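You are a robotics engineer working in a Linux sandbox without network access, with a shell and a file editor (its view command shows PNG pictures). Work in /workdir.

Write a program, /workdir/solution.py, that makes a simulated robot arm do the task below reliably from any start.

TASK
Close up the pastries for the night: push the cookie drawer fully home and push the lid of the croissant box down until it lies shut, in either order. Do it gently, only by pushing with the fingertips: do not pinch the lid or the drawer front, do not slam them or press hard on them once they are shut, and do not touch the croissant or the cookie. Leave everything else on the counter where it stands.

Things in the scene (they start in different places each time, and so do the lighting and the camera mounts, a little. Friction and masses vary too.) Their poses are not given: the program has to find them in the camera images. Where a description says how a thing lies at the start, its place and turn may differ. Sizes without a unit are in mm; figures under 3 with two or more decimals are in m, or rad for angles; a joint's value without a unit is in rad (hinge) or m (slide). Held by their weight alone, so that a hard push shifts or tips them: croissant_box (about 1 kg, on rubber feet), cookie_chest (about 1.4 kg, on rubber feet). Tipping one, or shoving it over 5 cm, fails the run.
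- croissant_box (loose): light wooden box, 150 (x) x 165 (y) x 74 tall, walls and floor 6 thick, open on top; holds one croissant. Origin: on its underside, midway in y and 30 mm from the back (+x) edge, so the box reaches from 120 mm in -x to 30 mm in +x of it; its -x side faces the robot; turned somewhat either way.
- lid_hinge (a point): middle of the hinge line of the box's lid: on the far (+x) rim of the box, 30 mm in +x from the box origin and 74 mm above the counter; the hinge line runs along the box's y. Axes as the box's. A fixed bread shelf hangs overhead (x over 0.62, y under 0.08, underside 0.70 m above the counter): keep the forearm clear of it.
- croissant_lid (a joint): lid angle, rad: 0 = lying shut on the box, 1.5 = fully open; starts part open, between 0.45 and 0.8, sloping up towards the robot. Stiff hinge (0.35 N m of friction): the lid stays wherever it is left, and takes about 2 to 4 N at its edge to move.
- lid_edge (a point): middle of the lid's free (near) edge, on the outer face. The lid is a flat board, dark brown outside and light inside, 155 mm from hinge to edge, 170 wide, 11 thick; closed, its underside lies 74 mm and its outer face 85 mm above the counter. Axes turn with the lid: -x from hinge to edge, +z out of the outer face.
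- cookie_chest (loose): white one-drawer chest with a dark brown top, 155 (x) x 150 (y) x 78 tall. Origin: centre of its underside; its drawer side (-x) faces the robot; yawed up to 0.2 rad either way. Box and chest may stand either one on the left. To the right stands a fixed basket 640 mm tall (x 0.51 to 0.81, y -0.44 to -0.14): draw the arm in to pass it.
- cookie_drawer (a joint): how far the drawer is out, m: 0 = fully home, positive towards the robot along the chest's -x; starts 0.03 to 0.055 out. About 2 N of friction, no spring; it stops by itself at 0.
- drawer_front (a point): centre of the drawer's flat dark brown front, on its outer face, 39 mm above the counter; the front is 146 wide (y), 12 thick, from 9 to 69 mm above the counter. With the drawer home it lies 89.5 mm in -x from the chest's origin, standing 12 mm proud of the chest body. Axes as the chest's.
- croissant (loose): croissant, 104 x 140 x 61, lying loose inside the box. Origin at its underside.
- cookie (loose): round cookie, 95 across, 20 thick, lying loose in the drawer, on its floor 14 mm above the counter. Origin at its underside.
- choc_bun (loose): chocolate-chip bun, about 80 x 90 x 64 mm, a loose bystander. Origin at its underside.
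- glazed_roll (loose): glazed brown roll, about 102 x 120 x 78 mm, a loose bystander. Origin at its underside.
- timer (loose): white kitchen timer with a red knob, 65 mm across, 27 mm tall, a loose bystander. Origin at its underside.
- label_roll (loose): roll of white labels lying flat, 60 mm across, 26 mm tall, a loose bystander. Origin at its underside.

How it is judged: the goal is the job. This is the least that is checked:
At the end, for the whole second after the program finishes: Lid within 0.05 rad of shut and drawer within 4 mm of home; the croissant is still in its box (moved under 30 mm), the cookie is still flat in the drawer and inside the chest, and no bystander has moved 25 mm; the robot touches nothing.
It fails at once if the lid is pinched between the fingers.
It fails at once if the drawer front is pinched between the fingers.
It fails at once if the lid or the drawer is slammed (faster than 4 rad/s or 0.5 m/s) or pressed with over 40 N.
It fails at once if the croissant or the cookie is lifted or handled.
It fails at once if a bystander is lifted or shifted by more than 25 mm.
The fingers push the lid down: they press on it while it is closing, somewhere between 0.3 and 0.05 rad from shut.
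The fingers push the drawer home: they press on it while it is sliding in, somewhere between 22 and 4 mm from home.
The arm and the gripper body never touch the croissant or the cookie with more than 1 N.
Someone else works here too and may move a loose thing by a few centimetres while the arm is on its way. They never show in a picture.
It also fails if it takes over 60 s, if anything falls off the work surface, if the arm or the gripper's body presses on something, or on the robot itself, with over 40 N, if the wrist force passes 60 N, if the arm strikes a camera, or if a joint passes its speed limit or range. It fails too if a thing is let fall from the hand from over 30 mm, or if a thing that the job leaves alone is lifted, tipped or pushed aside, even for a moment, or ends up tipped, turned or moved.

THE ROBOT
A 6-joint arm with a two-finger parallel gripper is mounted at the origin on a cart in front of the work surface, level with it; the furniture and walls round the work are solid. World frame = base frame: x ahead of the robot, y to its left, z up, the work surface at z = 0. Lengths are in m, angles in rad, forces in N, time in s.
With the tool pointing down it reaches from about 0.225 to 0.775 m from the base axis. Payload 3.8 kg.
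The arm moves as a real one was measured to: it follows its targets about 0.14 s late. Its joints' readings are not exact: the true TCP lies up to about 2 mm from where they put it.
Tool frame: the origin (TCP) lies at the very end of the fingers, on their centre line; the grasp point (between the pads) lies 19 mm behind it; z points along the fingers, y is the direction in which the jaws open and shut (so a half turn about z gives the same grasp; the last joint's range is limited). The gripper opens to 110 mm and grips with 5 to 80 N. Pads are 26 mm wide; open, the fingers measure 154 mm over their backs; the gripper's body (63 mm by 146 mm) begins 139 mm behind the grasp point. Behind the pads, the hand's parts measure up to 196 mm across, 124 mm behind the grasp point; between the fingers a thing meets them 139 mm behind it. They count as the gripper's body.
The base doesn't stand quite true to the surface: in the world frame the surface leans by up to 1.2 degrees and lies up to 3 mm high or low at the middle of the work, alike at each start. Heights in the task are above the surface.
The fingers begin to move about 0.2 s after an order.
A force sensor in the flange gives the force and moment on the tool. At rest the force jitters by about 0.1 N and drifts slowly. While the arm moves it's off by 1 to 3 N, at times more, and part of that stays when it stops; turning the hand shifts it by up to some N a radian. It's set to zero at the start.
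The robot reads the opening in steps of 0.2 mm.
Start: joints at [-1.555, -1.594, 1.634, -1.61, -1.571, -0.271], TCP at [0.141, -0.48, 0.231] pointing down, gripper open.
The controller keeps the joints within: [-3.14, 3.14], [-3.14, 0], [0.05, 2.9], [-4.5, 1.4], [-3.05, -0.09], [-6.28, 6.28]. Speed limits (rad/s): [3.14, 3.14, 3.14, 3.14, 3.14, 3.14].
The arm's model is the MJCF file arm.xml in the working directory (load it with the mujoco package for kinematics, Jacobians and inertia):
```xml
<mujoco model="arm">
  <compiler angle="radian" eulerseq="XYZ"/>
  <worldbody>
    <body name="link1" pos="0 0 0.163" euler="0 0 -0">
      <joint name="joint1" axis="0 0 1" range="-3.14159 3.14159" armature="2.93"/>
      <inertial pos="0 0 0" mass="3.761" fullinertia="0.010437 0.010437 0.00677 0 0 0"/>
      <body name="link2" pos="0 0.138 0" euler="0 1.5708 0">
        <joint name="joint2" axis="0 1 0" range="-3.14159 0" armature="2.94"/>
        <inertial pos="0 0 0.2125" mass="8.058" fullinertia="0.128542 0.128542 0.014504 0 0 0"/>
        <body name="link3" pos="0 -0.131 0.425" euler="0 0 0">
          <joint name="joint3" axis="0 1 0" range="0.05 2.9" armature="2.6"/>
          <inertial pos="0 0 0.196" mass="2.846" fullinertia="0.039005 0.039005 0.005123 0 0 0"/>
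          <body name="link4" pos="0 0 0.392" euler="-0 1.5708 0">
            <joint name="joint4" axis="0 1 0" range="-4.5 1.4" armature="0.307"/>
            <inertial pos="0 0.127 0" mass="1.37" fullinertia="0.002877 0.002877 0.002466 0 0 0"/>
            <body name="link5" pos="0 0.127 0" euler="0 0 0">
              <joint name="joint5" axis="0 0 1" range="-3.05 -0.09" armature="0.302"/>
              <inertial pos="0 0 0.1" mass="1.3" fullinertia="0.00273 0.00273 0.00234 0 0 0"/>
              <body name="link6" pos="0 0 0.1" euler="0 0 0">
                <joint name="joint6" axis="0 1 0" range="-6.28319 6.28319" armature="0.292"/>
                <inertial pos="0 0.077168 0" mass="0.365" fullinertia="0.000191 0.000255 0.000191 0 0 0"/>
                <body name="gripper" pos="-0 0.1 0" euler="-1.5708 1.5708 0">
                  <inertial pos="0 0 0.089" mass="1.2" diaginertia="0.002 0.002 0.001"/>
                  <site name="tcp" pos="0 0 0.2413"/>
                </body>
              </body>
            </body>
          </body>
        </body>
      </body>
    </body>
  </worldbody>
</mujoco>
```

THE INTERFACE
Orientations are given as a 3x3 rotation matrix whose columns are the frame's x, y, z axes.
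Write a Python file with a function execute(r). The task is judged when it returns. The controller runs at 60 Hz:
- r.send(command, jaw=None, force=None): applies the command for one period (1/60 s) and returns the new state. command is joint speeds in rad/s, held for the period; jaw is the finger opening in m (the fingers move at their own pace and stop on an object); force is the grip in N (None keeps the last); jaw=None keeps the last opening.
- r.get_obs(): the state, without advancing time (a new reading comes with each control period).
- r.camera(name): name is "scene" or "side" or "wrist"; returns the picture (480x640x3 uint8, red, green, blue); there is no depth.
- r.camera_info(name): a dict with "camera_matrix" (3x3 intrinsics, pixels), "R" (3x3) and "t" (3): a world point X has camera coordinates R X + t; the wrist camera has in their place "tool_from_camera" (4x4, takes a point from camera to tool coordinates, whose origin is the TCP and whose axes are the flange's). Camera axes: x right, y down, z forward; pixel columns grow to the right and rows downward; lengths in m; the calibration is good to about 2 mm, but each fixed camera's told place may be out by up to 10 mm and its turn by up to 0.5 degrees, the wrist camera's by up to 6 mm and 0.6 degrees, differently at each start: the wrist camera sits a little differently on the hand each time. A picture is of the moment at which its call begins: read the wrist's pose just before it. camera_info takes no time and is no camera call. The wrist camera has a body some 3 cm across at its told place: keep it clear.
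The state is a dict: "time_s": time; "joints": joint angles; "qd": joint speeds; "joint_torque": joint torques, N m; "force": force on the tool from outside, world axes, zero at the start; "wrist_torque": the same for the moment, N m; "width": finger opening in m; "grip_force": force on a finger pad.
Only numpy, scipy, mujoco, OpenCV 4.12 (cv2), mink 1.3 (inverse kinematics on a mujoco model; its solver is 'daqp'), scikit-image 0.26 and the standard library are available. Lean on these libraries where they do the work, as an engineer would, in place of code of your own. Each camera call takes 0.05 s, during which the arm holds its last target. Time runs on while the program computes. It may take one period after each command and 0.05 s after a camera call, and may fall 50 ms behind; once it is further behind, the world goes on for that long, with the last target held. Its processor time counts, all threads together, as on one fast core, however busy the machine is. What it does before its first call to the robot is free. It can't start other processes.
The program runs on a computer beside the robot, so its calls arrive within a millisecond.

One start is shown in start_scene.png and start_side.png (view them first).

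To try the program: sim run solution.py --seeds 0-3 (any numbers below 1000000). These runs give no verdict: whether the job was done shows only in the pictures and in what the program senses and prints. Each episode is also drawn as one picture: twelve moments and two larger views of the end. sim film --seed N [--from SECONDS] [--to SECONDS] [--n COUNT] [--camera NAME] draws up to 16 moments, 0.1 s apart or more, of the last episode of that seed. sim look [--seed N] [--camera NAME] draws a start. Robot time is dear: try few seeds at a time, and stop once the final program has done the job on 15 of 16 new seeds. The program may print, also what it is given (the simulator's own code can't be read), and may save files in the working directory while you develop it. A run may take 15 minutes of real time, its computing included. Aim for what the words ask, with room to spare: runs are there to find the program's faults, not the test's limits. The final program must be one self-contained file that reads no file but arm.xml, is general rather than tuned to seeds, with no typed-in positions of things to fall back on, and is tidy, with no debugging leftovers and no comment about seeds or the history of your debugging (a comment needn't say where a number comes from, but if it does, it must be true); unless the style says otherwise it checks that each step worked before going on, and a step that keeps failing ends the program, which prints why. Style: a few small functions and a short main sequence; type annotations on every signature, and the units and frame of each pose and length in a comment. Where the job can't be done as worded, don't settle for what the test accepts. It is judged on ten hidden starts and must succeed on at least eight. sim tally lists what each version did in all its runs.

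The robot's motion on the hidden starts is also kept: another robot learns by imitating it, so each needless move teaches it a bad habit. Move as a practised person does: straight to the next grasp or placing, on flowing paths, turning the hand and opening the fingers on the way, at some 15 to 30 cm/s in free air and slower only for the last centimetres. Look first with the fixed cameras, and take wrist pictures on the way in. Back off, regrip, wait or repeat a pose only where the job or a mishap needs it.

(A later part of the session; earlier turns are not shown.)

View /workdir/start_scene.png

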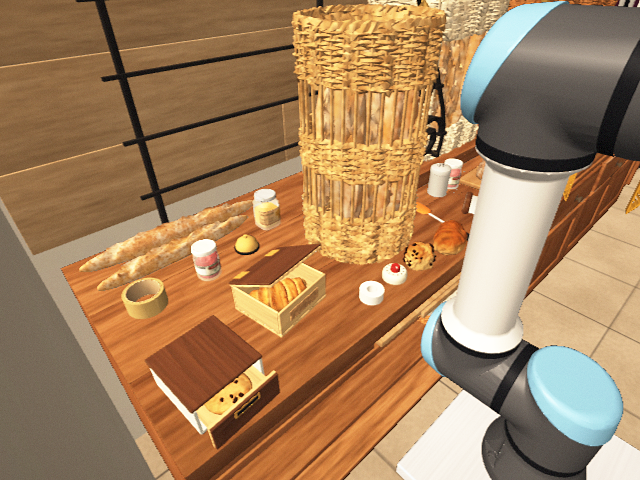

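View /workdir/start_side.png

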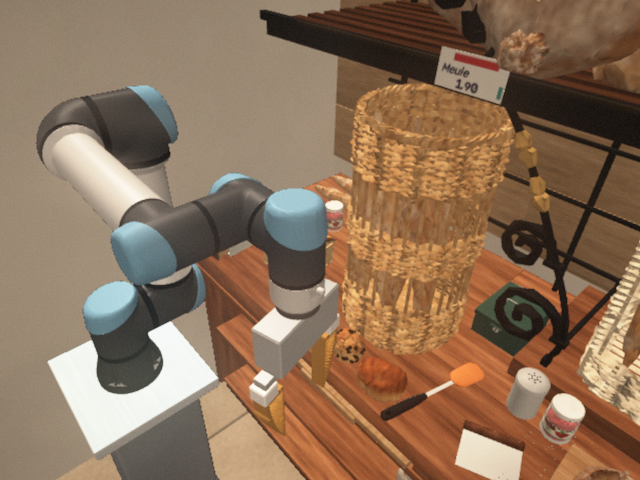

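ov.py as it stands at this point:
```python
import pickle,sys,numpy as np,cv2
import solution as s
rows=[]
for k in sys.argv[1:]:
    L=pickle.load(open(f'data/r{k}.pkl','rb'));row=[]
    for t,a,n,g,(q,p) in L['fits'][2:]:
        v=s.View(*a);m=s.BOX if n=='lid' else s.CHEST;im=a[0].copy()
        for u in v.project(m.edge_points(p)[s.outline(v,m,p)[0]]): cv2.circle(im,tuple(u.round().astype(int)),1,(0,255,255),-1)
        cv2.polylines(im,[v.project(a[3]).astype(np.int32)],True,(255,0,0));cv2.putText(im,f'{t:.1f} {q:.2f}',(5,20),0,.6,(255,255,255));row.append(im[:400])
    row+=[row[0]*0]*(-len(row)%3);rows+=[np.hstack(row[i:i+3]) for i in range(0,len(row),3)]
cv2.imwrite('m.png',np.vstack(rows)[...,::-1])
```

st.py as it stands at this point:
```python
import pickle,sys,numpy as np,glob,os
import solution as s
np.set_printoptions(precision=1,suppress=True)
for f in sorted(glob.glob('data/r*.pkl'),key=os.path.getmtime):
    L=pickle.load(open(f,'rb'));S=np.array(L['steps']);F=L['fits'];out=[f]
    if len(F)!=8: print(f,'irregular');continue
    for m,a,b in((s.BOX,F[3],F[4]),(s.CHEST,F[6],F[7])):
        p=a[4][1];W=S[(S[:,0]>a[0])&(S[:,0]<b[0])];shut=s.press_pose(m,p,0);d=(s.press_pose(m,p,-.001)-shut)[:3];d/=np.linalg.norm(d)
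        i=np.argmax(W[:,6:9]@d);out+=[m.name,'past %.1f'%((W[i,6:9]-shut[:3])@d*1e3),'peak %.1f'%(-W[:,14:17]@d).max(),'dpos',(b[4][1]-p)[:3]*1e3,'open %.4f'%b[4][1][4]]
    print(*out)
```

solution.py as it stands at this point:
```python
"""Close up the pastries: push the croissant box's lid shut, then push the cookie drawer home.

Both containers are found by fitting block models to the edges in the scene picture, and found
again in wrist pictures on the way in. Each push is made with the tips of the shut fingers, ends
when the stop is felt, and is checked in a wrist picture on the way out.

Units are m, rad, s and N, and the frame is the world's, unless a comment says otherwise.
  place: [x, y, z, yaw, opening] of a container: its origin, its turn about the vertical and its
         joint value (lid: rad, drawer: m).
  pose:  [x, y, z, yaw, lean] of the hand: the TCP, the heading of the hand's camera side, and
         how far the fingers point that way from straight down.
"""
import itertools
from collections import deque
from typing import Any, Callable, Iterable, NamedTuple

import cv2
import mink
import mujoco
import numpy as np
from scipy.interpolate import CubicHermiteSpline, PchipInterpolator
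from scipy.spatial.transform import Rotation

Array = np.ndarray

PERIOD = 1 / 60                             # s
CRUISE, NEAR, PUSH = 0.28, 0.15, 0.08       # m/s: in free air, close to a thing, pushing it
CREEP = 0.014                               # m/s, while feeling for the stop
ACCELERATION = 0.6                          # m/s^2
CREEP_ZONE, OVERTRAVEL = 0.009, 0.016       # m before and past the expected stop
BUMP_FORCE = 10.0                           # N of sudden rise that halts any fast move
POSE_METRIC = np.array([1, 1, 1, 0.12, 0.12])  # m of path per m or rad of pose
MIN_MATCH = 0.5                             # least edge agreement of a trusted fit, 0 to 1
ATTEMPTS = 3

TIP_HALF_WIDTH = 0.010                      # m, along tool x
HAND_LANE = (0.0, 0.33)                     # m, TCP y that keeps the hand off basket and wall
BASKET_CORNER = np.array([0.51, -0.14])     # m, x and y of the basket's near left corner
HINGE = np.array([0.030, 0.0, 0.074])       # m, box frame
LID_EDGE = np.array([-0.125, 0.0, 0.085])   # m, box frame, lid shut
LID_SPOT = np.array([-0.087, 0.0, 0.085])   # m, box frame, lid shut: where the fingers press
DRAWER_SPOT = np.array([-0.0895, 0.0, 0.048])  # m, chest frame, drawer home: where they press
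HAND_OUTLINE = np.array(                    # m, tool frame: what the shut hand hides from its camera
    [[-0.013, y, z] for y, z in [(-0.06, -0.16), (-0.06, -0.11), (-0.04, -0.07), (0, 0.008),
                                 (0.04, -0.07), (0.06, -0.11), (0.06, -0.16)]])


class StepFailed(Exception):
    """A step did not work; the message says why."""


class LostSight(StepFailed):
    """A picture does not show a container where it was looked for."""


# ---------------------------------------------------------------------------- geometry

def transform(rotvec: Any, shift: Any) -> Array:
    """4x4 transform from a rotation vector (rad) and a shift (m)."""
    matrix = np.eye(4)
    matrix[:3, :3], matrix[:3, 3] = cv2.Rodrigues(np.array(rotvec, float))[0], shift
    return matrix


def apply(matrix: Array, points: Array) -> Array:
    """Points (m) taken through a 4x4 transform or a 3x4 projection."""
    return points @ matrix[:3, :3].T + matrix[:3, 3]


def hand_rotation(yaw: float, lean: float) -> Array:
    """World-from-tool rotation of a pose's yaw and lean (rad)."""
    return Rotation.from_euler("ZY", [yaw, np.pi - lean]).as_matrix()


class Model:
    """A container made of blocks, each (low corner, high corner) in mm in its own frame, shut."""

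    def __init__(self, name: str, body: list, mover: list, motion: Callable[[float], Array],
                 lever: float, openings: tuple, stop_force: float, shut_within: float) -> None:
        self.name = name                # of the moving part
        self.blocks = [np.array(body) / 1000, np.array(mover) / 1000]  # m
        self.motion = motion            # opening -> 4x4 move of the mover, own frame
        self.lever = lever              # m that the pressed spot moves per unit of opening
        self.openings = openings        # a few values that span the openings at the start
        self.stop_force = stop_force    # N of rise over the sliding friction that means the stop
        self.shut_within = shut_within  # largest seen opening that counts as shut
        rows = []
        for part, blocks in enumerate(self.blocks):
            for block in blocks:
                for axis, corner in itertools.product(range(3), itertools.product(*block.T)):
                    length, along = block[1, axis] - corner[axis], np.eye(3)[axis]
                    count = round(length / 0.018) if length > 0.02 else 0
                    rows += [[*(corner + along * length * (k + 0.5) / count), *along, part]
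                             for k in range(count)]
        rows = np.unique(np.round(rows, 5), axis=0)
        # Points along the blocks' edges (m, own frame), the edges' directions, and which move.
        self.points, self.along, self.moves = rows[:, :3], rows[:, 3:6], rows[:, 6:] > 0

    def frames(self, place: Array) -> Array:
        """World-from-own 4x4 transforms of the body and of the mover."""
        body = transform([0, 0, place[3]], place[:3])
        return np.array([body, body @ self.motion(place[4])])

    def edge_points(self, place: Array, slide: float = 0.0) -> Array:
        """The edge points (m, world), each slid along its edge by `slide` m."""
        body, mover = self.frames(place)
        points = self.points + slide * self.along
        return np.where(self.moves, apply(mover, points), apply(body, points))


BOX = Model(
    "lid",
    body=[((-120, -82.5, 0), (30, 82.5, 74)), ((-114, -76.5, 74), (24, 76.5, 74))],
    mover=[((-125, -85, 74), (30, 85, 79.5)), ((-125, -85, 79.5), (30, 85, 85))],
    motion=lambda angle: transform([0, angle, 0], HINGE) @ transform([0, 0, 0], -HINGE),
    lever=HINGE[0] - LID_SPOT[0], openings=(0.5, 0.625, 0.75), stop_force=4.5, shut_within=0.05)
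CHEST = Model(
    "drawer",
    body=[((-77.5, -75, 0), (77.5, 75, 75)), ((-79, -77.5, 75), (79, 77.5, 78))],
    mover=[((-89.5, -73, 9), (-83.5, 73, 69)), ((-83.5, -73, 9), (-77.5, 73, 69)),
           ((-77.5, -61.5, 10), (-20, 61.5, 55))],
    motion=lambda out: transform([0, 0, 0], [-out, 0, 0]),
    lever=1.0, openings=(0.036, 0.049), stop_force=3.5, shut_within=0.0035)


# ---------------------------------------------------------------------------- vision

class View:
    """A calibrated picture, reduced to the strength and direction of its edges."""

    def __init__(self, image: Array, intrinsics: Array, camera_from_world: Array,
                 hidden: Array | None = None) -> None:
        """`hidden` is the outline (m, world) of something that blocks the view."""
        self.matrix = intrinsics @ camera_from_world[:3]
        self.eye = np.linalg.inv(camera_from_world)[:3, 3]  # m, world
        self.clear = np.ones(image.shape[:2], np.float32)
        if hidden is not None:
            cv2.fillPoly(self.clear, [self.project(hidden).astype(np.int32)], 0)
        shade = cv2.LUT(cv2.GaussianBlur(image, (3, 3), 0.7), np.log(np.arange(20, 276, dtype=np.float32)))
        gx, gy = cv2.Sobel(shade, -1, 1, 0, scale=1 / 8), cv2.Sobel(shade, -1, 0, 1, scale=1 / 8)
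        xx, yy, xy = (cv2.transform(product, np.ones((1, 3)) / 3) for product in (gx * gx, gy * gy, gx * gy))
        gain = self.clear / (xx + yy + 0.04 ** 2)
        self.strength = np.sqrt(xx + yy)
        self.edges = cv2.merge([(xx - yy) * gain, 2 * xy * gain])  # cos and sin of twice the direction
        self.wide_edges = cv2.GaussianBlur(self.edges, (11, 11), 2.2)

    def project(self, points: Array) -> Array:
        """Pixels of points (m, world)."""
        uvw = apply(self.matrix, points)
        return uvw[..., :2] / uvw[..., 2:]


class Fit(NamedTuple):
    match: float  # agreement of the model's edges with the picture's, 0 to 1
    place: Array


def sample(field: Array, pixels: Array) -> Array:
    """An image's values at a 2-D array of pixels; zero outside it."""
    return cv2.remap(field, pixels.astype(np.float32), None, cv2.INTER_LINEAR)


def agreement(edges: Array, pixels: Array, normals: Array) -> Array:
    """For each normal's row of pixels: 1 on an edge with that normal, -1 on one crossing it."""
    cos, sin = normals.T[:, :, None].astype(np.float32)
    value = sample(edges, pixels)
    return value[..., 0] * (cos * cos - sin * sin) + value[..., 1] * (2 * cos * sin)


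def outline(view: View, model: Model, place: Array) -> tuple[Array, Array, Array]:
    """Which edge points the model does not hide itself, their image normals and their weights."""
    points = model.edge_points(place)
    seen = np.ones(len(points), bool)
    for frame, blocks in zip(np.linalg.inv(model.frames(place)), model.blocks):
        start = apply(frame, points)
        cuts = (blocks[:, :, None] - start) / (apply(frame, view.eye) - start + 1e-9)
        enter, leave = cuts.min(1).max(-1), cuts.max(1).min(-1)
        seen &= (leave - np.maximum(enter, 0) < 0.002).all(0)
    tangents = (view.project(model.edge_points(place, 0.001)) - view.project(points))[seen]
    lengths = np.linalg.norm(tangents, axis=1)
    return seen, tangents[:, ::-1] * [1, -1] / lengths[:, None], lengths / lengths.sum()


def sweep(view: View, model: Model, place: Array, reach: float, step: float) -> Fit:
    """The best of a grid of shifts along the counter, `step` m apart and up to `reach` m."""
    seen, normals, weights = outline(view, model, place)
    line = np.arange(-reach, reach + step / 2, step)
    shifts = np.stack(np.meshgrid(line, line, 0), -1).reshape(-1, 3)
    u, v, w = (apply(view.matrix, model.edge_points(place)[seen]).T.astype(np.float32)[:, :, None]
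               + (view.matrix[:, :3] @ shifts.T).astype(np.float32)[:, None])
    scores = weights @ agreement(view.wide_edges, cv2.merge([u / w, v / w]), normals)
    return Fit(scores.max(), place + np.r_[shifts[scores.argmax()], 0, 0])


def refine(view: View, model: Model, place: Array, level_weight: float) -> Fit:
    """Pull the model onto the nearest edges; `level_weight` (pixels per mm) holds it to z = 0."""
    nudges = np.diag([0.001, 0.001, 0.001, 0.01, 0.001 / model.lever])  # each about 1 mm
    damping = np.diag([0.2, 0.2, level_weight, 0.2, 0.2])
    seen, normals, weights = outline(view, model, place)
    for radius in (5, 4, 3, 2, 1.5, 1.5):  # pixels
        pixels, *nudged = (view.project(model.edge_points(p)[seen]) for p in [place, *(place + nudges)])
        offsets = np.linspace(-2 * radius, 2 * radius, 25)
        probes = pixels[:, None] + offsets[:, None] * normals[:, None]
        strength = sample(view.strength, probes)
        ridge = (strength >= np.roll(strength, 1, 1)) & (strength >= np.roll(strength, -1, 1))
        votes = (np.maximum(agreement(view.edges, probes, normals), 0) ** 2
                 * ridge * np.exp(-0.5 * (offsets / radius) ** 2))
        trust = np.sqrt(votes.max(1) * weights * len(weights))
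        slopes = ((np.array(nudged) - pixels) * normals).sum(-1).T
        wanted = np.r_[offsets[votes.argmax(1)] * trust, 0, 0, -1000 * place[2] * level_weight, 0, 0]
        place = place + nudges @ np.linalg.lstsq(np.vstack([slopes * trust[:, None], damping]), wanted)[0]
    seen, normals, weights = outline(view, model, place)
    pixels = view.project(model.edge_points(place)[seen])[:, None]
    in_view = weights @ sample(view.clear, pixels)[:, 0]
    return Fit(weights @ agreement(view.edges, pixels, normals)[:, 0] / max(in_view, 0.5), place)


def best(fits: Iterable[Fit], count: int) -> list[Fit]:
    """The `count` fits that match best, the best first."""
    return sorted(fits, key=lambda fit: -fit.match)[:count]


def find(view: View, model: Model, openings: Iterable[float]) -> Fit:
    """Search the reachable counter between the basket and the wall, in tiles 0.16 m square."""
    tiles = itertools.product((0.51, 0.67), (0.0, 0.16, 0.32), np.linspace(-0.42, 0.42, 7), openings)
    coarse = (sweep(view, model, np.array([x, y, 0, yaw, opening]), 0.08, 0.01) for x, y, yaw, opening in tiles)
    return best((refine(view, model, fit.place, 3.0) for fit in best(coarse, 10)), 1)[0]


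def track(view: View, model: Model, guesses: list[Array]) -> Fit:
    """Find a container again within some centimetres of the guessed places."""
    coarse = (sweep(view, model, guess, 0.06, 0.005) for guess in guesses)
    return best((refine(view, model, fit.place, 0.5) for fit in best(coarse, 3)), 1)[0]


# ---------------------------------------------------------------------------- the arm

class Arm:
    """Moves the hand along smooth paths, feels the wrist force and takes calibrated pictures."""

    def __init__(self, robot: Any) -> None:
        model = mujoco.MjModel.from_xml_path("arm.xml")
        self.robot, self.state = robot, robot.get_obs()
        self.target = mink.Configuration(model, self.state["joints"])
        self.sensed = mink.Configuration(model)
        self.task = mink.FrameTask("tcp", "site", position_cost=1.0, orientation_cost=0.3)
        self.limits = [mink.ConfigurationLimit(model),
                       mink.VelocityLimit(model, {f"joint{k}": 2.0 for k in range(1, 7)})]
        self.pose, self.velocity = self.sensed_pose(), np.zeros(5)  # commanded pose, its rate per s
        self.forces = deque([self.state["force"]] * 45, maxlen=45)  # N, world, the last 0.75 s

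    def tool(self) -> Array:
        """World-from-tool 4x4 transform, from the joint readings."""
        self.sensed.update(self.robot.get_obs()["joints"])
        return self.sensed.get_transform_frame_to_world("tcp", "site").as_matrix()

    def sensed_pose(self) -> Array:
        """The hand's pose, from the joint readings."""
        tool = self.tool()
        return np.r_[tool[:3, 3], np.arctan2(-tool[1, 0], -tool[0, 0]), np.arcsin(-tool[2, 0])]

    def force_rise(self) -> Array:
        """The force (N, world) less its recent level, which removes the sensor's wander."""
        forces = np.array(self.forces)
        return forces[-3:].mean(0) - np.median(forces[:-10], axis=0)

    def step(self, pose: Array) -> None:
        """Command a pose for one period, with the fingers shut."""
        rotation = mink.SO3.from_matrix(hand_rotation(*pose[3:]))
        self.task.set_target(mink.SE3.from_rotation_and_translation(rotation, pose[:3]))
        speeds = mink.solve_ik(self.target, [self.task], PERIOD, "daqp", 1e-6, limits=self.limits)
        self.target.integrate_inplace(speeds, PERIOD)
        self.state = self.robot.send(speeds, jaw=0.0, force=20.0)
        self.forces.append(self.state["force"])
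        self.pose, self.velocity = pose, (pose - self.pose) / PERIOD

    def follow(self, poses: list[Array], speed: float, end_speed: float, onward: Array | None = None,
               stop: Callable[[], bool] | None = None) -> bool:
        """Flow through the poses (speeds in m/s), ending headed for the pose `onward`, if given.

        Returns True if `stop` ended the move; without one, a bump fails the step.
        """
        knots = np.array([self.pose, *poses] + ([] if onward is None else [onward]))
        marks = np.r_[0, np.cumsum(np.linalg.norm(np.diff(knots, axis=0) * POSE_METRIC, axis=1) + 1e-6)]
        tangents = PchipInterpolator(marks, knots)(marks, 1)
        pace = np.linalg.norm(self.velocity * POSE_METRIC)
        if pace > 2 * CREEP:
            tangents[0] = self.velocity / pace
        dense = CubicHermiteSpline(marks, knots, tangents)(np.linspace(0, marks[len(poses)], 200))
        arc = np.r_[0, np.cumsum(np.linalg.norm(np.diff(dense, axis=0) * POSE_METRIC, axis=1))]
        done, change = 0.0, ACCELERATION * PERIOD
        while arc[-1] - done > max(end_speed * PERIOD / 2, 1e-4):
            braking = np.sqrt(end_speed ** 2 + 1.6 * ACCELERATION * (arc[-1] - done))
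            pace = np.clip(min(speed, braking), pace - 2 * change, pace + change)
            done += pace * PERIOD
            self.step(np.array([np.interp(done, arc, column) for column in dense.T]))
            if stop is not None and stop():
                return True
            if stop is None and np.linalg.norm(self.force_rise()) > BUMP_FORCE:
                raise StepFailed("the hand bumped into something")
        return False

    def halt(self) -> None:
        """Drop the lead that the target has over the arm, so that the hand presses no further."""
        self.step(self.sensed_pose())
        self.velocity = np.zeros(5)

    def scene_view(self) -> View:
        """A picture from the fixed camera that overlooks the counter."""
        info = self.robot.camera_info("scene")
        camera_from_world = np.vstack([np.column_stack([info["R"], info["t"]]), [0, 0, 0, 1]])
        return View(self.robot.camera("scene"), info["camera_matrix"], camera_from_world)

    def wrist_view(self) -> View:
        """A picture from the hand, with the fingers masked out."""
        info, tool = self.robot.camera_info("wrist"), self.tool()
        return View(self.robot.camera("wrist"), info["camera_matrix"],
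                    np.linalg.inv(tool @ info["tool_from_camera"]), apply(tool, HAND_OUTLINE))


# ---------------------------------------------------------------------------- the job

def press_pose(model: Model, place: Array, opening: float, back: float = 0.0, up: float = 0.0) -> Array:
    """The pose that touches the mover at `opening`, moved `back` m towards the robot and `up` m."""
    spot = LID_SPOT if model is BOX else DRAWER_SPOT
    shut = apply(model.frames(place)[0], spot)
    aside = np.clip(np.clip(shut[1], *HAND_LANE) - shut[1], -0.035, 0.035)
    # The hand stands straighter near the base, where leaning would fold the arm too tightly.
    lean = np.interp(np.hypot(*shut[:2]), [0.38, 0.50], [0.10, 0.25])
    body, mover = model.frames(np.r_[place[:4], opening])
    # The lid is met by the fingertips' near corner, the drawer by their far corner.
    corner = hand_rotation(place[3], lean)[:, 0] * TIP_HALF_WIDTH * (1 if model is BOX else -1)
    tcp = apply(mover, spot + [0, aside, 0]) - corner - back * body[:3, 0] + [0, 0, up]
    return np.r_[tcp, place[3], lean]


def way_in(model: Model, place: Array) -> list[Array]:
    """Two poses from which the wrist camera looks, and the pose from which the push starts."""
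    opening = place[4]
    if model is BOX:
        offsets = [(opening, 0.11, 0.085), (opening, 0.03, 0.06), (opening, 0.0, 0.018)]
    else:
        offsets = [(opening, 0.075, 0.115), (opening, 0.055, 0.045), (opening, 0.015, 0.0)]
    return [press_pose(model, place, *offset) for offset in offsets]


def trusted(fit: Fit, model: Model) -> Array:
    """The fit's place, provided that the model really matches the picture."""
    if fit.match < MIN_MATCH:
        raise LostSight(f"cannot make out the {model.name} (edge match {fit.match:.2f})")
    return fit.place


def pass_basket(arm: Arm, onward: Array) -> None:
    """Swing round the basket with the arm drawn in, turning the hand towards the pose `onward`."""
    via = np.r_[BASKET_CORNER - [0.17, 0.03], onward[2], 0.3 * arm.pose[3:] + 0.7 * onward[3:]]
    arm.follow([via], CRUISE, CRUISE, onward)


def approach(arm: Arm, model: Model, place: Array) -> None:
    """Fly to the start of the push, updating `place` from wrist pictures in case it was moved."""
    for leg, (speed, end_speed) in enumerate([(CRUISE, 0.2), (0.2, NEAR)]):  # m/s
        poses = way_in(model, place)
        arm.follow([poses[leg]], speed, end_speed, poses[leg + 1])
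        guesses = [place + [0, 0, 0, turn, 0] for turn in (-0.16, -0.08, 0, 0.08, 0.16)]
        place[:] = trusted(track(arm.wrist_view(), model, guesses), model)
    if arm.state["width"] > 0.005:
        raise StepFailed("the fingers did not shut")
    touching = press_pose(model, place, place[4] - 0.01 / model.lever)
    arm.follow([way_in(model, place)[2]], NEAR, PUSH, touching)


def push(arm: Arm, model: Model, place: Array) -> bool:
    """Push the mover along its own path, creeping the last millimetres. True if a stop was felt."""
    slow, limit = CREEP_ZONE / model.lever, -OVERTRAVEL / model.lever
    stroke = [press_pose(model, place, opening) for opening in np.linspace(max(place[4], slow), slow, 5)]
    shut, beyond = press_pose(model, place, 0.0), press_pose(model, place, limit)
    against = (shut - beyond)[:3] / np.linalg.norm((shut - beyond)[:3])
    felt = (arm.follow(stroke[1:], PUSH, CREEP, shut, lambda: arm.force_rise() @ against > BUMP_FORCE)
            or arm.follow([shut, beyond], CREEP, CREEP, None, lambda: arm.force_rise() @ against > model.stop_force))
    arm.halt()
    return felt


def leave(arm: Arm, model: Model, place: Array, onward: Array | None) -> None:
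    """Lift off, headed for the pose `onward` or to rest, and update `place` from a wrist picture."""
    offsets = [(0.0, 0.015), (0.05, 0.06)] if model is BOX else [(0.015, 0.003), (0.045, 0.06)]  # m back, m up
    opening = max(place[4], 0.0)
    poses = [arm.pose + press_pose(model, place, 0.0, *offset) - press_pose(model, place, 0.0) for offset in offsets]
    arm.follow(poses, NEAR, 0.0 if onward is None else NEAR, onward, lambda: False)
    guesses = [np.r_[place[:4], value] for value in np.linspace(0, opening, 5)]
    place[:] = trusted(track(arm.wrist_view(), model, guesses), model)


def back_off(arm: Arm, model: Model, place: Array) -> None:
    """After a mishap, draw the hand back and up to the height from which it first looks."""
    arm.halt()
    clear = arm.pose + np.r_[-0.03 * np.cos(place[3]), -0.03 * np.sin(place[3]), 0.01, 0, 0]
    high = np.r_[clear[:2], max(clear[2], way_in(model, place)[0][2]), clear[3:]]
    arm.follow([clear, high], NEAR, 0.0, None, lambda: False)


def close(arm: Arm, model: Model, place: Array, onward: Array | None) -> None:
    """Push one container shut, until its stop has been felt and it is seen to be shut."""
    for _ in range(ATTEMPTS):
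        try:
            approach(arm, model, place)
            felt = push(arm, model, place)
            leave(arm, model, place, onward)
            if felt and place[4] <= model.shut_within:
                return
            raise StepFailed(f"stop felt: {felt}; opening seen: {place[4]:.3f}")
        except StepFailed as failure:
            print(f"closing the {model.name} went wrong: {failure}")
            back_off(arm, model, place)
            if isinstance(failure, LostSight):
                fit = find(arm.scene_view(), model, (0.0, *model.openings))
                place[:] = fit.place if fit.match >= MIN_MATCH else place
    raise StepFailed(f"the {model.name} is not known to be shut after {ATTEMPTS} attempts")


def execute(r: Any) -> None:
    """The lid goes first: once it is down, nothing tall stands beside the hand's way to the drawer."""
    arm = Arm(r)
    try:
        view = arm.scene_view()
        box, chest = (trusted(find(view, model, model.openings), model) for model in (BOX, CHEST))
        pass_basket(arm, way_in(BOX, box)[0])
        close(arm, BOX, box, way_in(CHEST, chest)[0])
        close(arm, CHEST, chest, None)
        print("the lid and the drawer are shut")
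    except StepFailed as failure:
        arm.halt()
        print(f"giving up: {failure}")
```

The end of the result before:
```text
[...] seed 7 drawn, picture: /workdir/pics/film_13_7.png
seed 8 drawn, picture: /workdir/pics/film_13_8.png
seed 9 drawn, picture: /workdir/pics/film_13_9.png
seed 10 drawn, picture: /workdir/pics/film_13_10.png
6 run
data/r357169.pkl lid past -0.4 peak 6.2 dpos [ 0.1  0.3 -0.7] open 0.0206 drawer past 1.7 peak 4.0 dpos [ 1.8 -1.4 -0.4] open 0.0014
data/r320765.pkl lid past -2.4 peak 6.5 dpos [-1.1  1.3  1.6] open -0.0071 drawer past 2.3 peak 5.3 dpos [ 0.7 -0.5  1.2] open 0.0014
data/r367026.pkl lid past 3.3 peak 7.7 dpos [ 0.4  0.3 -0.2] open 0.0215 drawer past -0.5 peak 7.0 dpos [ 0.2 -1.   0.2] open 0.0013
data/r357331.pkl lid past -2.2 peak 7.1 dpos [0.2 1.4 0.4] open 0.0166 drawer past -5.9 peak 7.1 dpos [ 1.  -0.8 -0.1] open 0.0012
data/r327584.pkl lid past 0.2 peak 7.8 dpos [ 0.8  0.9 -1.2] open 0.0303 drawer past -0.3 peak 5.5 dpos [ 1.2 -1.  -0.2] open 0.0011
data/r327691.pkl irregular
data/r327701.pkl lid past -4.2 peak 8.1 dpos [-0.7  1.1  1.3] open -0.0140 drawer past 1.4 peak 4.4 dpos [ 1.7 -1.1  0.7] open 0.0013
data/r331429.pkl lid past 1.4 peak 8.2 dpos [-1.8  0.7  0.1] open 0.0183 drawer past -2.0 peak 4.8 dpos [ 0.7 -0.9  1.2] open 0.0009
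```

```bash
cd /workdir; python ov.py 327691; cat > t3.py <<'E'
import pickle,numpy as np,solution as s
np.set_printoptions(precision=1,suppress=True,linewidth=250)
for k in (357169,327701,331429,367026,357331,327584):
    L=pickle.load(open(f'data/r{k}.pkl','rb'));S=np.array(L['steps']);a=L['fits'][-2];p=a[4][1]
    W=S[S[:,0]>a[0]];d=np.array([np.cos(p[3]),np.sin(p[3]),0]);i=np.argmax(W[:,1:4]@d)
    print(k);print(' f',(-(W[i-16:i+12,11:14]-W[-8:,11:14].mean(0))@d));print(' x',(W[i-16:i+12,6:9]-W[i,6:9])@d*1e3)
E
python t3.py
```

View /workdir/m.png

```text
357169
 f [ 1.7  1.7  1.9  1.7  1.3  1.3  1.7  1.8  2.   2.1  1.9  2.1  1.8  2.9  4.4  5.5  6.1  5.5  4.8  3.8  3.3  2.6  1.8  0.7 -0.1 -1.1 -1.3 -1.5]
 x [-3.5 -3.3 -3.  -2.8 -2.6 -2.3 -2.1 -1.9 -1.6 -1.4 -1.2 -0.9 -0.7 -0.5 -0.3 -0.1  0.   0.2  0.4  0.6  0.6  0.6  0.4  0.2 -0.  -0.4 -0.9 -1.5]
327701
 f [ 2.8  3.1  2.8  2.7  2.8  3.   3.2  3.   3.1  2.9  3.2  3.1  3.2  4.3  5.5  7.   7.6  6.7  6.1  4.9  4.4  4.4  3.1  2.   0.9 -0.1 -0.6 -1.2]
 x [-3.5 -3.2 -3.  -2.8 -2.5 -2.3 -2.1 -1.8 -1.6 -1.4 -1.1 -0.9 -0.7 -0.5 -0.3 -0.1  0.   0.2  0.4  0.6  0.6  0.6  0.4  0.2 -0.1 -0.4 -0.9 -1.5]
331429
 f [ 2.   2.   1.9  2.   2.3  2.   2.   1.9  2.   2.1  2.3  2.1  1.8  3.1  4.6  6.2  7.2  6.4  5.3  3.9  3.8  3.5  2.4  1.2 -0.1 -0.9 -1.4 -1.2]
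 x [-3.5 -3.3 -3.1 -2.8 -2.6 -2.3 -2.1 -1.9 -1.6 -1.4 -1.2 -0.9 -0.7 -0.5 -0.3 -0.2  0.   0.2  0.4  0.6  0.6  0.5  0.4  0.2 -0.1 -0.4 -0.9 -1.5]
367026
 f [ 1.1  1.1  1.2  1.1  1.   1.3  1.3  1.5  1.2  1.4  1.6  1.6  1.6  2.2  3.6  4.9  6.3  7.9  9.2  7.6  6.6  5.8  4.7  3.9  1.8  0.2 -1.2 -2. ]
 x [-3.5 -3.2 -3.  -2.8 -2.5 -2.3 -2.1 -1.8 -1.6 -1.4 -1.1 -0.9 -0.7 -0.5 -0.3 -0.1  0.   0.1  0.3  0.3  0.3  0.3  0.1 -0.1 -0.3 -0.6 -1.  -1.5]
357331
 f [ 1.9  2.1  1.9  1.9  2.   2.   2.3  2.1  2.2  2.3  2.1  2.6  3.1  4.2  5.7  7.2  9.2  9.9  9.2  7.3  6.3  6.2  4.8  3.3  2.   0.4 -0.1 -0.6]
 x [-5.1 -4.5 -4.  -3.6 -3.1 -2.8 -2.4 -2.1 -1.8 -1.5 -1.2 -1.  -0.7 -0.5 -0.3 -0.1  0.   0.1  0.3  0.5  0.5  0.5  0.3  0.1 -0.1 -0.5 -0.9 -1.5]
327584
 f [ 2.4  2.1  1.8  2.1  1.9  2.   2.1  2.1  2.2  2.1  2.4  2.4  2.2  2.6  4.2  5.3  6.8  7.6  7.   5.2  4.7  4.3  3.4  1.7  0.5 -0.4 -0.9 -1.3]
 x [-3.5 -3.3 -3.1 -2.8 -2.6 -2.4 -2.1 -1.9 -1.7 -1.4 -1.2 -1.  -0.7 -0.5 -0.3 -0.2  0.   0.1  0.3  0.5  0.5  0.5  0.3  0.1 -0.1 -0.4 -0.9 -1.5]
```

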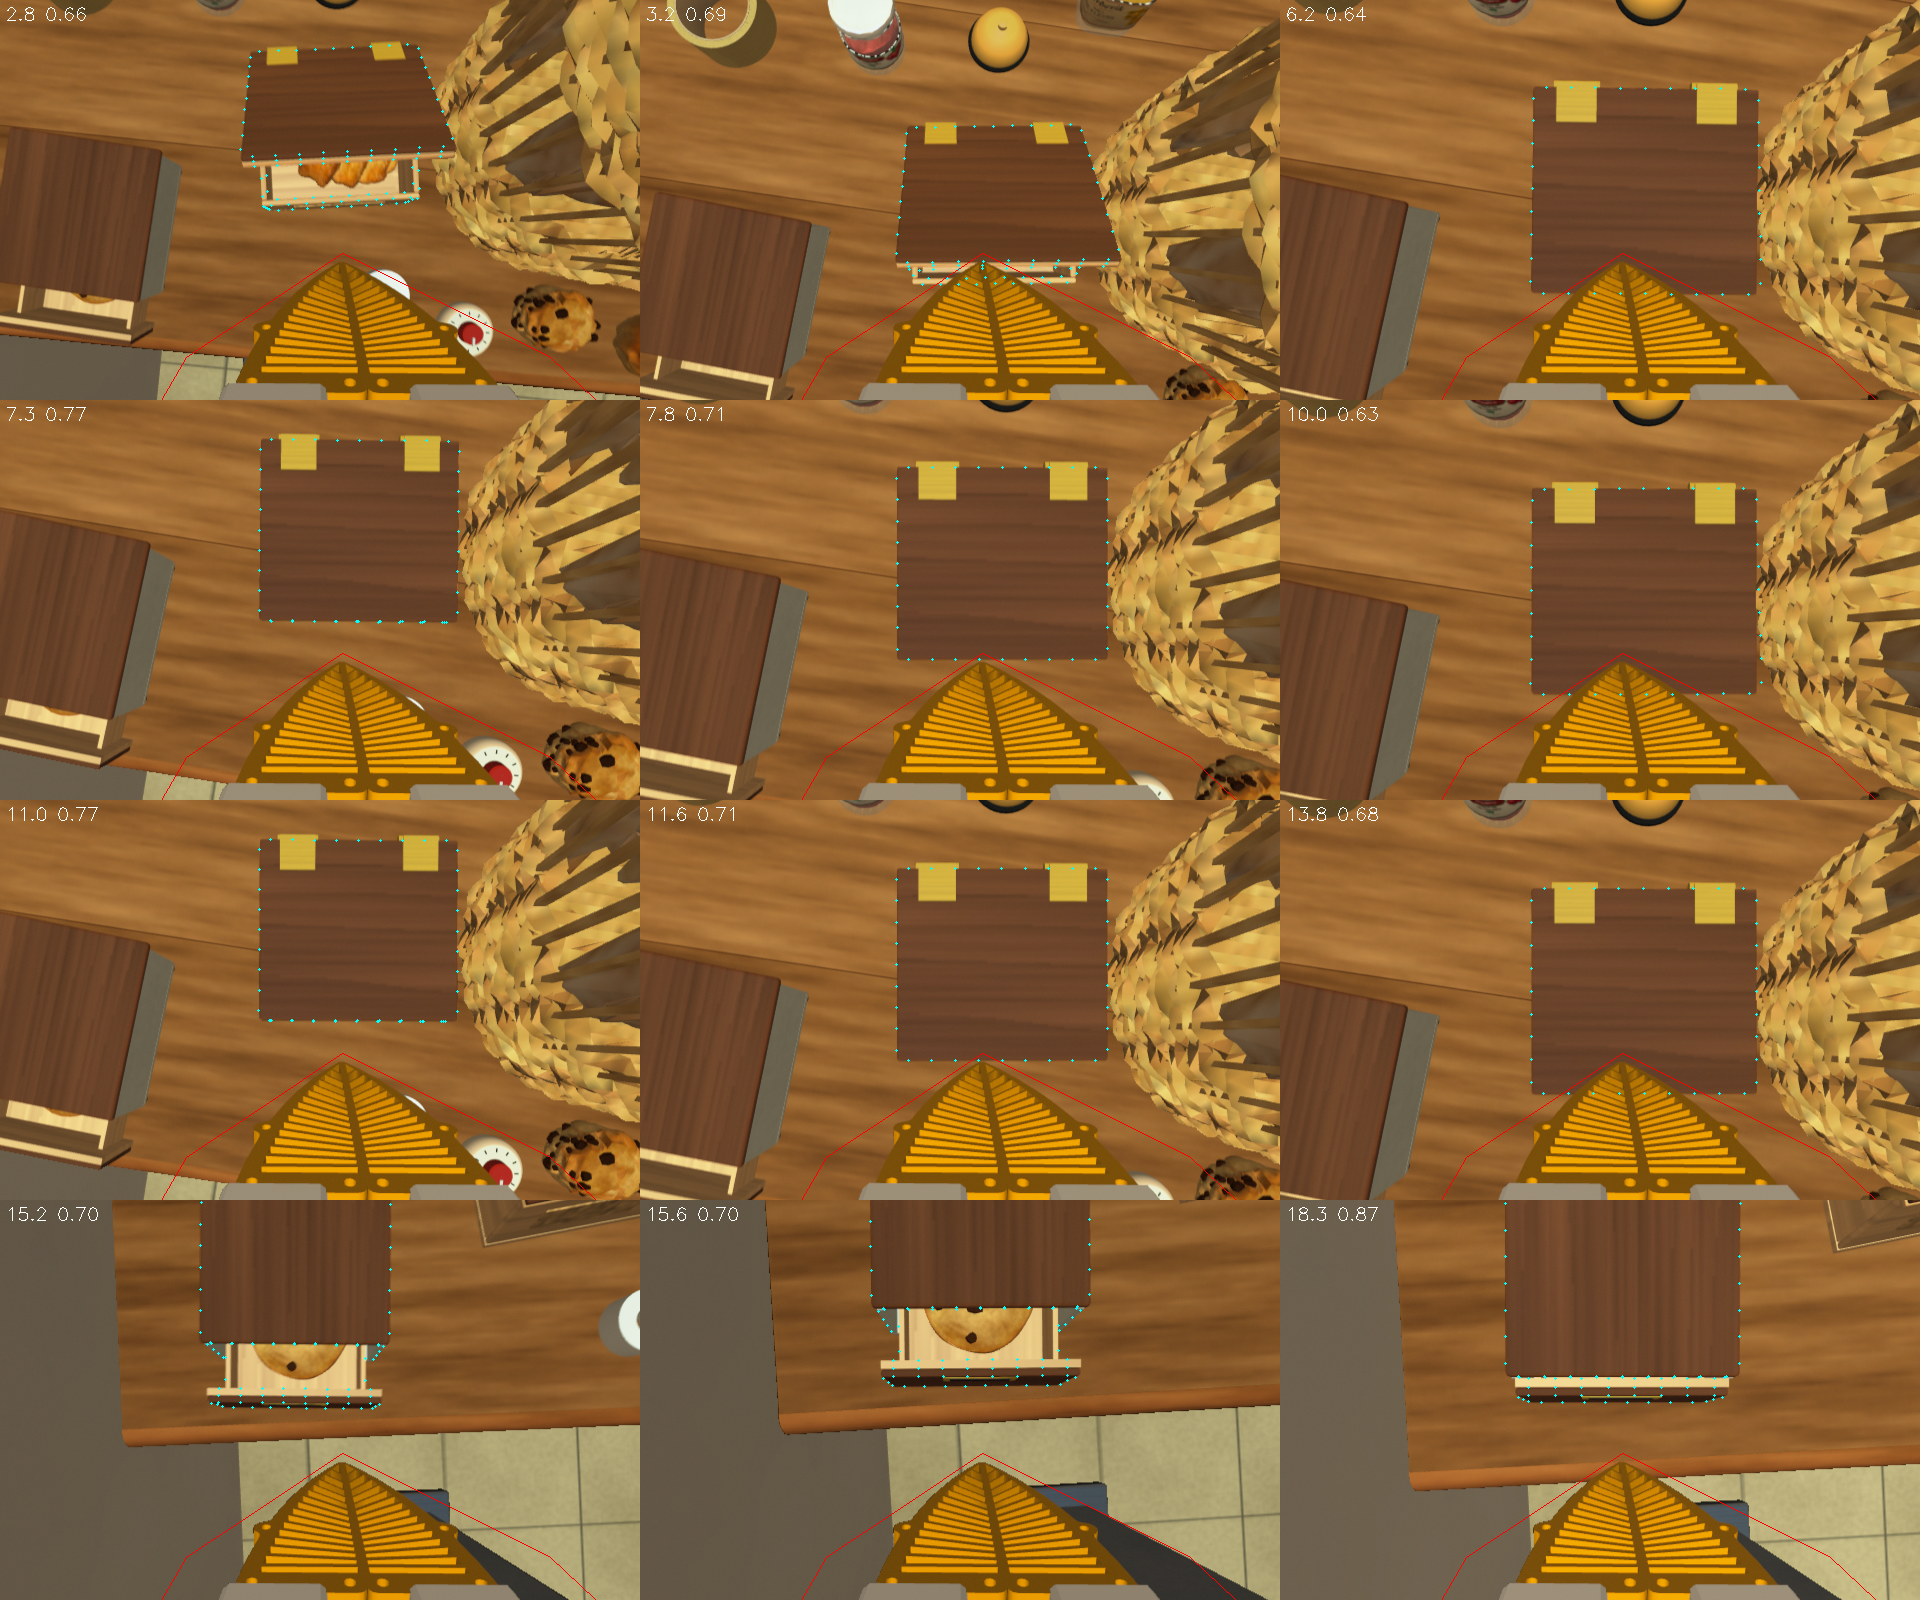

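```bash
cd /workdir; cat > ed.py <<'E'
s=open('solution.py').read()
def rep(a,b):
    global s
    assert s.count(a)==1,a
    s=s.replace(a,b)
rep("0.009, 0.016 ","0.010, 0.013 ")
rep("stop_force=4.5","stop_force=3.5");rep("stop_force=3.5, shut_within=0.0035","stop_force=2.2, shut_within=0.0035")
a=s.index("def push(");b=s.index("def back_off(")
s=s[:a]+'''def push(arm: Arm, model: Model, place: Array, stop_force: float) -> None:
    """Push the mover along its own path, then creep on until it resists by `stop_force` N more."""
    slow, limit = CREEP_ZONE / model.lever, -OVERTRAVEL / model.lever
    stroke = [press_pose(model, place, opening) for opening in np.linspace(max(place[4], slow), slow, 5)]
    shut, beyond = press_pose(model, place, 0.0), press_pose(model, place, limit)
    against = (shut - beyond)[:3] / np.linalg.norm((shut - beyond)[:3])  # unit vector, world
    resistance = []  # N, since the creep began

    def at_stop() -> bool:
        resistance.append(arm.state["force"] @ against)
        return len(resistance) > 8 and np.mean(resistance[-2:]) - np.median(resistance) > stop_force

    if not arm.follow(stroke[1:], PUSH, CREEP, shut, lambda: arm.force_rise() @ against > BUMP_FORCE):
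        arm.follow([shut, beyond], CREEP, CREEP, None, at_stop)
    arm.halt()


def leave(arm: Arm, model: Model, place: Array, onward: Array | None) -> None:
    """Lift off, headed for the pose `onward` or to rest, and check in a picture that it is shut."""
    offsets = [(0.0, 0.015), (0.095, 0.065)] if model is BOX else [(0.015, 0.003), (0.045, 0.06)]  # m back, m up
    miss = arm.pose - press_pose(model, place, 0.0)
    poses = [press_pose(model, place, 0.0, *offset) + miss for offset in offsets]
    arm.follow(poses, NEAR, 0.0 if onward is None else NEAR, onward, lambda: False)
    guesses = [np.r_[place[:4], opening] for opening in np.linspace(0, place[4], 5)]
    place[:] = trusted(track(arm.wrist_view(), model, guesses), model)
    if place[4] > model.shut_within:
        raise StepFailed(f"it is still open (joint value {place[4]:.3f})")


'''+s[b:]
a=s.index('    """Push one container shut');b=s.index("        except StepFailed as failure:\n            print(f\"closing")
s=s[:a]+'''    """Push one container shut; if that goes wrong, try again a little more firmly."""
    for attempt in range(ATTEMPTS):
        try:
            approach(arm, model, place)
            push(arm, model, place, model.stop_force * (1 + 0.7 * attempt))
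            leave(arm, model, place, onward)
            return
'''+s[b:]
rep("NEAR, PUSH = 0.28, 0.15, 0.08 ","NEAR, PUSH = 0.28, 0.16, 0.08 ")
open('solution.py','w').write(s)
E
python ed.py; cat > t4.py <<'E'
import pickle,glob,numpy as np,solution as s
rng=np.random.default_rng(0);np.set_printoptions(precision=3,suppress=True,linewidth=200)
n=bad=0
for f in glob.glob('data/r*.pkl'):
    F=pickle.load(open(f,'rb'))['fits']
    for j,(t,a,name,g,(q,p)) in enumerate(F[2:]):
        m=s.BOX if name=='lid' else s.CHEST
        if p[4]<m.shut_within*2: continue
        v=s.View(*a)
        for _ in range(20):
            th=rng.uniform(0,6.3);r=rng.uniform(.02,.06)
            g=p+[r*np.cos(th),r*np.sin(th),-p[2],rng.uniform(-.2,.2),rng.uniform(-1,1)*(.04 if m is s.BOX else .004)]
            fit=s.track(v,m,[g+[0,0,0,d,0] for d in(-.16,-.08,0,.08,.16)]);n+=1
            e=np.abs(s.press_pose(m,fit.place,0)-s.press_pose(m,p,0))[:3].max()
            if e>.003 or fit.match<.5: bad+=1;print(f,j,name,'%.2f/%.2f err %.4f'%(fit.match,q,e),fit.place-p,g-p)
print(bad,n)
E
OMP_NUM_THREADS=1 python t4.py
```

```text
data/r320765.pkl 3 drawer 0.63/0.75 err 0.0038 [ 0.001 -0.001 -0.004  0.003  0.007] [ 0.03  -0.027 -0.004 -0.062  0.004]
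data/r320765.pkl 3 drawer 0.55/0.75 err 0.0038 [ 0.001 -0.    -0.004  0.022  0.002] [-0.006 -0.026 -0.004 -0.042  0.003]
data/r327691.pkl 1 lid 0.59/0.69 err 0.0034 [ 0.003  0.    -0.    -0.002 -0.025] [-0.009 -0.026 -0.001  0.189  0.014]
data/r367026.pkl 3 drawer 0.33/0.74 err 0.0440 [-0.044  0.002 -0.002  0.002 -0.004] [-0.017 -0.023 -0.008 -0.148 -0.003]
data/r367026.pkl 3 drawer 0.64/0.74 err 0.0031 [ 0.001 -0.    -0.003  0.014  0.001] [ 0.031 -0.019 -0.008  0.128  0.003]
data/r367026.pkl 3 drawer 0.38/0.74 err 0.0478 [-0.048  0.002 -0.002  0.    -0.001] [-0.042  0.005 -0.008 -0.083 -0.   ]
data/r367026.pkl 3 drawer 0.39/0.74 err 0.0478 [-0.048  0.002 -0.001  0.001 -0.007] [ 0.004 -0.033 -0.008  0.143 -0.004]
data/r367026.pkl 3 drawer 0.35/0.74 err 0.0449 [-0.045  0.003 -0.006 -0.041 -0.002] [ 0.011  0.044 -0.008 -0.001 -0.003]
data/r367026.pkl 4 drawer 0.56/0.73 err 0.0080 [ 0.002 -0.003 -0.008  0.001 -0.005] [-0.036  0.04  -0.008  0.002 -0.003]
data/r367026.pkl 4 drawer 0.56/0.73 err 0.0079 [ 0.002 -0.003 -0.008  0.002 -0.005] [ 0.039 -0.015 -0.008  0.169 -0.001]
data/r367026.pkl 4 drawer 0.72/0.73 err 0.0074 [ 0.002 -0.003 -0.007  0.001  0.001] [-0.024  0.021 -0.008  0.187  0.001]
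data/r367026.pkl 4 drawer 0.36/0.73 err 0.0402 [-0.04   0.001 -0.004  0.061  0.001] [-0.015  0.016 -0.008  0.186  0.   ]
data/r357331.pkl 1 lid 0.63/0.69 err 0.0036 [ 0.004 -0.001 -0.001  0.001 -0.032] [ 0.03  -0.014 -0.003 -0.072 -0.038]
data/r327584.pkl 1 lid 0.49/0.62 err 0.0078 [ 0.003  0.009 -0.006  0.015 -0.069] [-0.034  0.007 -0.006  0.01  -0.038]
data/r327584.pkl 1 lid 0.52/0.62 err 0.0046 [ 0.005  0.001 -0.002 -0.001 -0.057] [ 0.027 -0.009 -0.006 -0.166  0.008]
data/r327584.pkl 1 lid 0.49/0.62 err 0.0045 [ 0.005 -0.    -0.003 -0.001 -0.056] [-0.028 -0.021 -0.006 -0.196 -0.004]
data/r327584.pkl 1 lid 0.51/0.62 err 0.0046 [ 0.005  0.    -0.002 -0.002 -0.056] [ 0.014  0.03  -0.006  0.121 -0.03 ]
data/r327584.pkl 1 lid 0.53/0.62 err 0.0046 [ 0.005  0.001 -0.002 -0.001 -0.06 ] [-0.012  0.042 -0.006 -0.059 -0.031]
data/r327584.pkl 1 lid 0.49/0.62 err 0.0070 [ 0.001  0.009 -0.003  0.024 -0.039] [ 0.044 -0.036 -0.006  0.03  -0.031]
data/r327584.pkl 1 lid 0.53/0.62 err 0.0046 [ 0.005  0.001 -0.003 -0.002 -0.061] [-0.043  0.041 -0.006  0.062 -0.018]
data/r331429.pkl 1 lid 0.51/0.61 err 0.0092 [ 0.005 -0.003 -0.009 -0.008 -0.072] [ 0.053 -0.    -0.007  0.09  -0.035]
21 640
```

```bash
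cd /workdir; cat > t5.py <<'E'
import pickle,glob,numpy as np,time,sys,types
src=open('solution.py').read()
V={'base':[],
'blur3':[("(11, 11), 2.2","(15, 15), 3.2")],
'rad':[("(5, 4, 3, 2, 1.5, 1.5)","(8, 6, 4, 3, 2, 1.5, 1.5)")],
'both':[("(11, 11), 2.2","(15, 15), 3.2"),("(5, 4, 3, 2, 1.5, 1.5)","(8, 6, 4, 3, 2, 1.5, 1.5)")],
'lvl':[("fit.place, 0.5)","fit.place, 0.25)")],
'all':[("(11, 11), 2.2","(15, 15), 3.2"),("(5, 4, 3, 2, 1.5, 1.5)","(8, 6, 4, 3, 2, 1.5, 1.5)"),("fit.place, 0.5)","fit.place, 0.25)")],
'b3l':[("(11, 11), 2.2","(15, 15), 3.2"),("fit.place, 0.5)","fit.place, 0.25)")],
'st4':[("0.06, 0.005","0.06, 0.004"),("(11, 11), 2.2","(13, 13), 2.7"),("fit.place, 0.5)","fit.place, 0.25)")],
}
def run(k):
    c=src
    for a,b in V[k]: assert a in c;c=c.replace(a,b)
    s=types.ModuleType('s');exec(c,s.__dict__)
    rng=np.random.default_rng(0);E=[];T=0;fe=[]
    for f in sorted(glob.glob('data/r*.pkl')):
        F=pickle.load(open(f,'rb'))['fits']
        for t,a,name,g,(q,p) in F[:2]:
            m=s.BOX if name=='lid' else s.CHEST;r=s.find(s.View(*a),m,m.openings);fe.append(abs(r.place-p)[:2].max())
        for j,(t,a,name,g,(q,p)) in enumerate(F[2:]):
            m=s.BOX if name=='lid' else s.CHEST
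            if p[4]<m.shut_within*2: continue
            v=s.View(*a)
            for _ in range(20):
                th=rng.uniform(0,6.3);r=rng.uniform(.02,.06)
                g=p+[r*np.cos(th),r*np.sin(th),-p[2],rng.uniform(-.2,.2),rng.uniform(-1,1)*(.04 if m is s.BOX else .004)]
                t=time.time();fit=s.track(v,m,[g+[0,0,0,d,0] for d in(-.16,-.08,0,.08,.16)]);T+=time.time()-t
                E.append((np.abs(s.press_pose(m,fit.place,0)-s.press_pose(m,p,0))[:3].max(),fit.match))
    E=np.array(E);return k,(E[:,0]>.004).sum(),(E[:,0]>.012).sum(),(E[:,1]<.5).sum(),round(T/len(E),4),max(fe).round(4)
from multiprocessing import Pool
for r in Pool(4).map(run,V):print(r)
E
OMP_NUM_THREADS=1 python t5.py
```

```text
('base', np.int64(10), np.int64(4), np.int64(5), 0.0353, np.float64(0.0154))
('blur3', np.int64(6), np.int64(4), np.int64(6), 0.0358, np.float64(0.0154))
('rad', np.int64(11), np.int64(3), np.int64(4), 0.0354, np.float64(0.0154))
('both', np.int64(11), np.int64(4), np.int64(5), 0.038, np.float64(0.0154))
('lvl', np.int64(11), np.int64(6), np.int64(4), 0.0339, np.float64(0.0154))
('all', np.int64(12), np.int64(4), np.int64(4), 0.0366, np.float64(0.0154))
('b3l', np.int64(6), np.int64(4), np.int64(5), 0.0333, np.float64(0.0154))
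('st4', np.int64(17), np.int64(5), np.int64(5), 0.0381, np.float64(0.0154))
```

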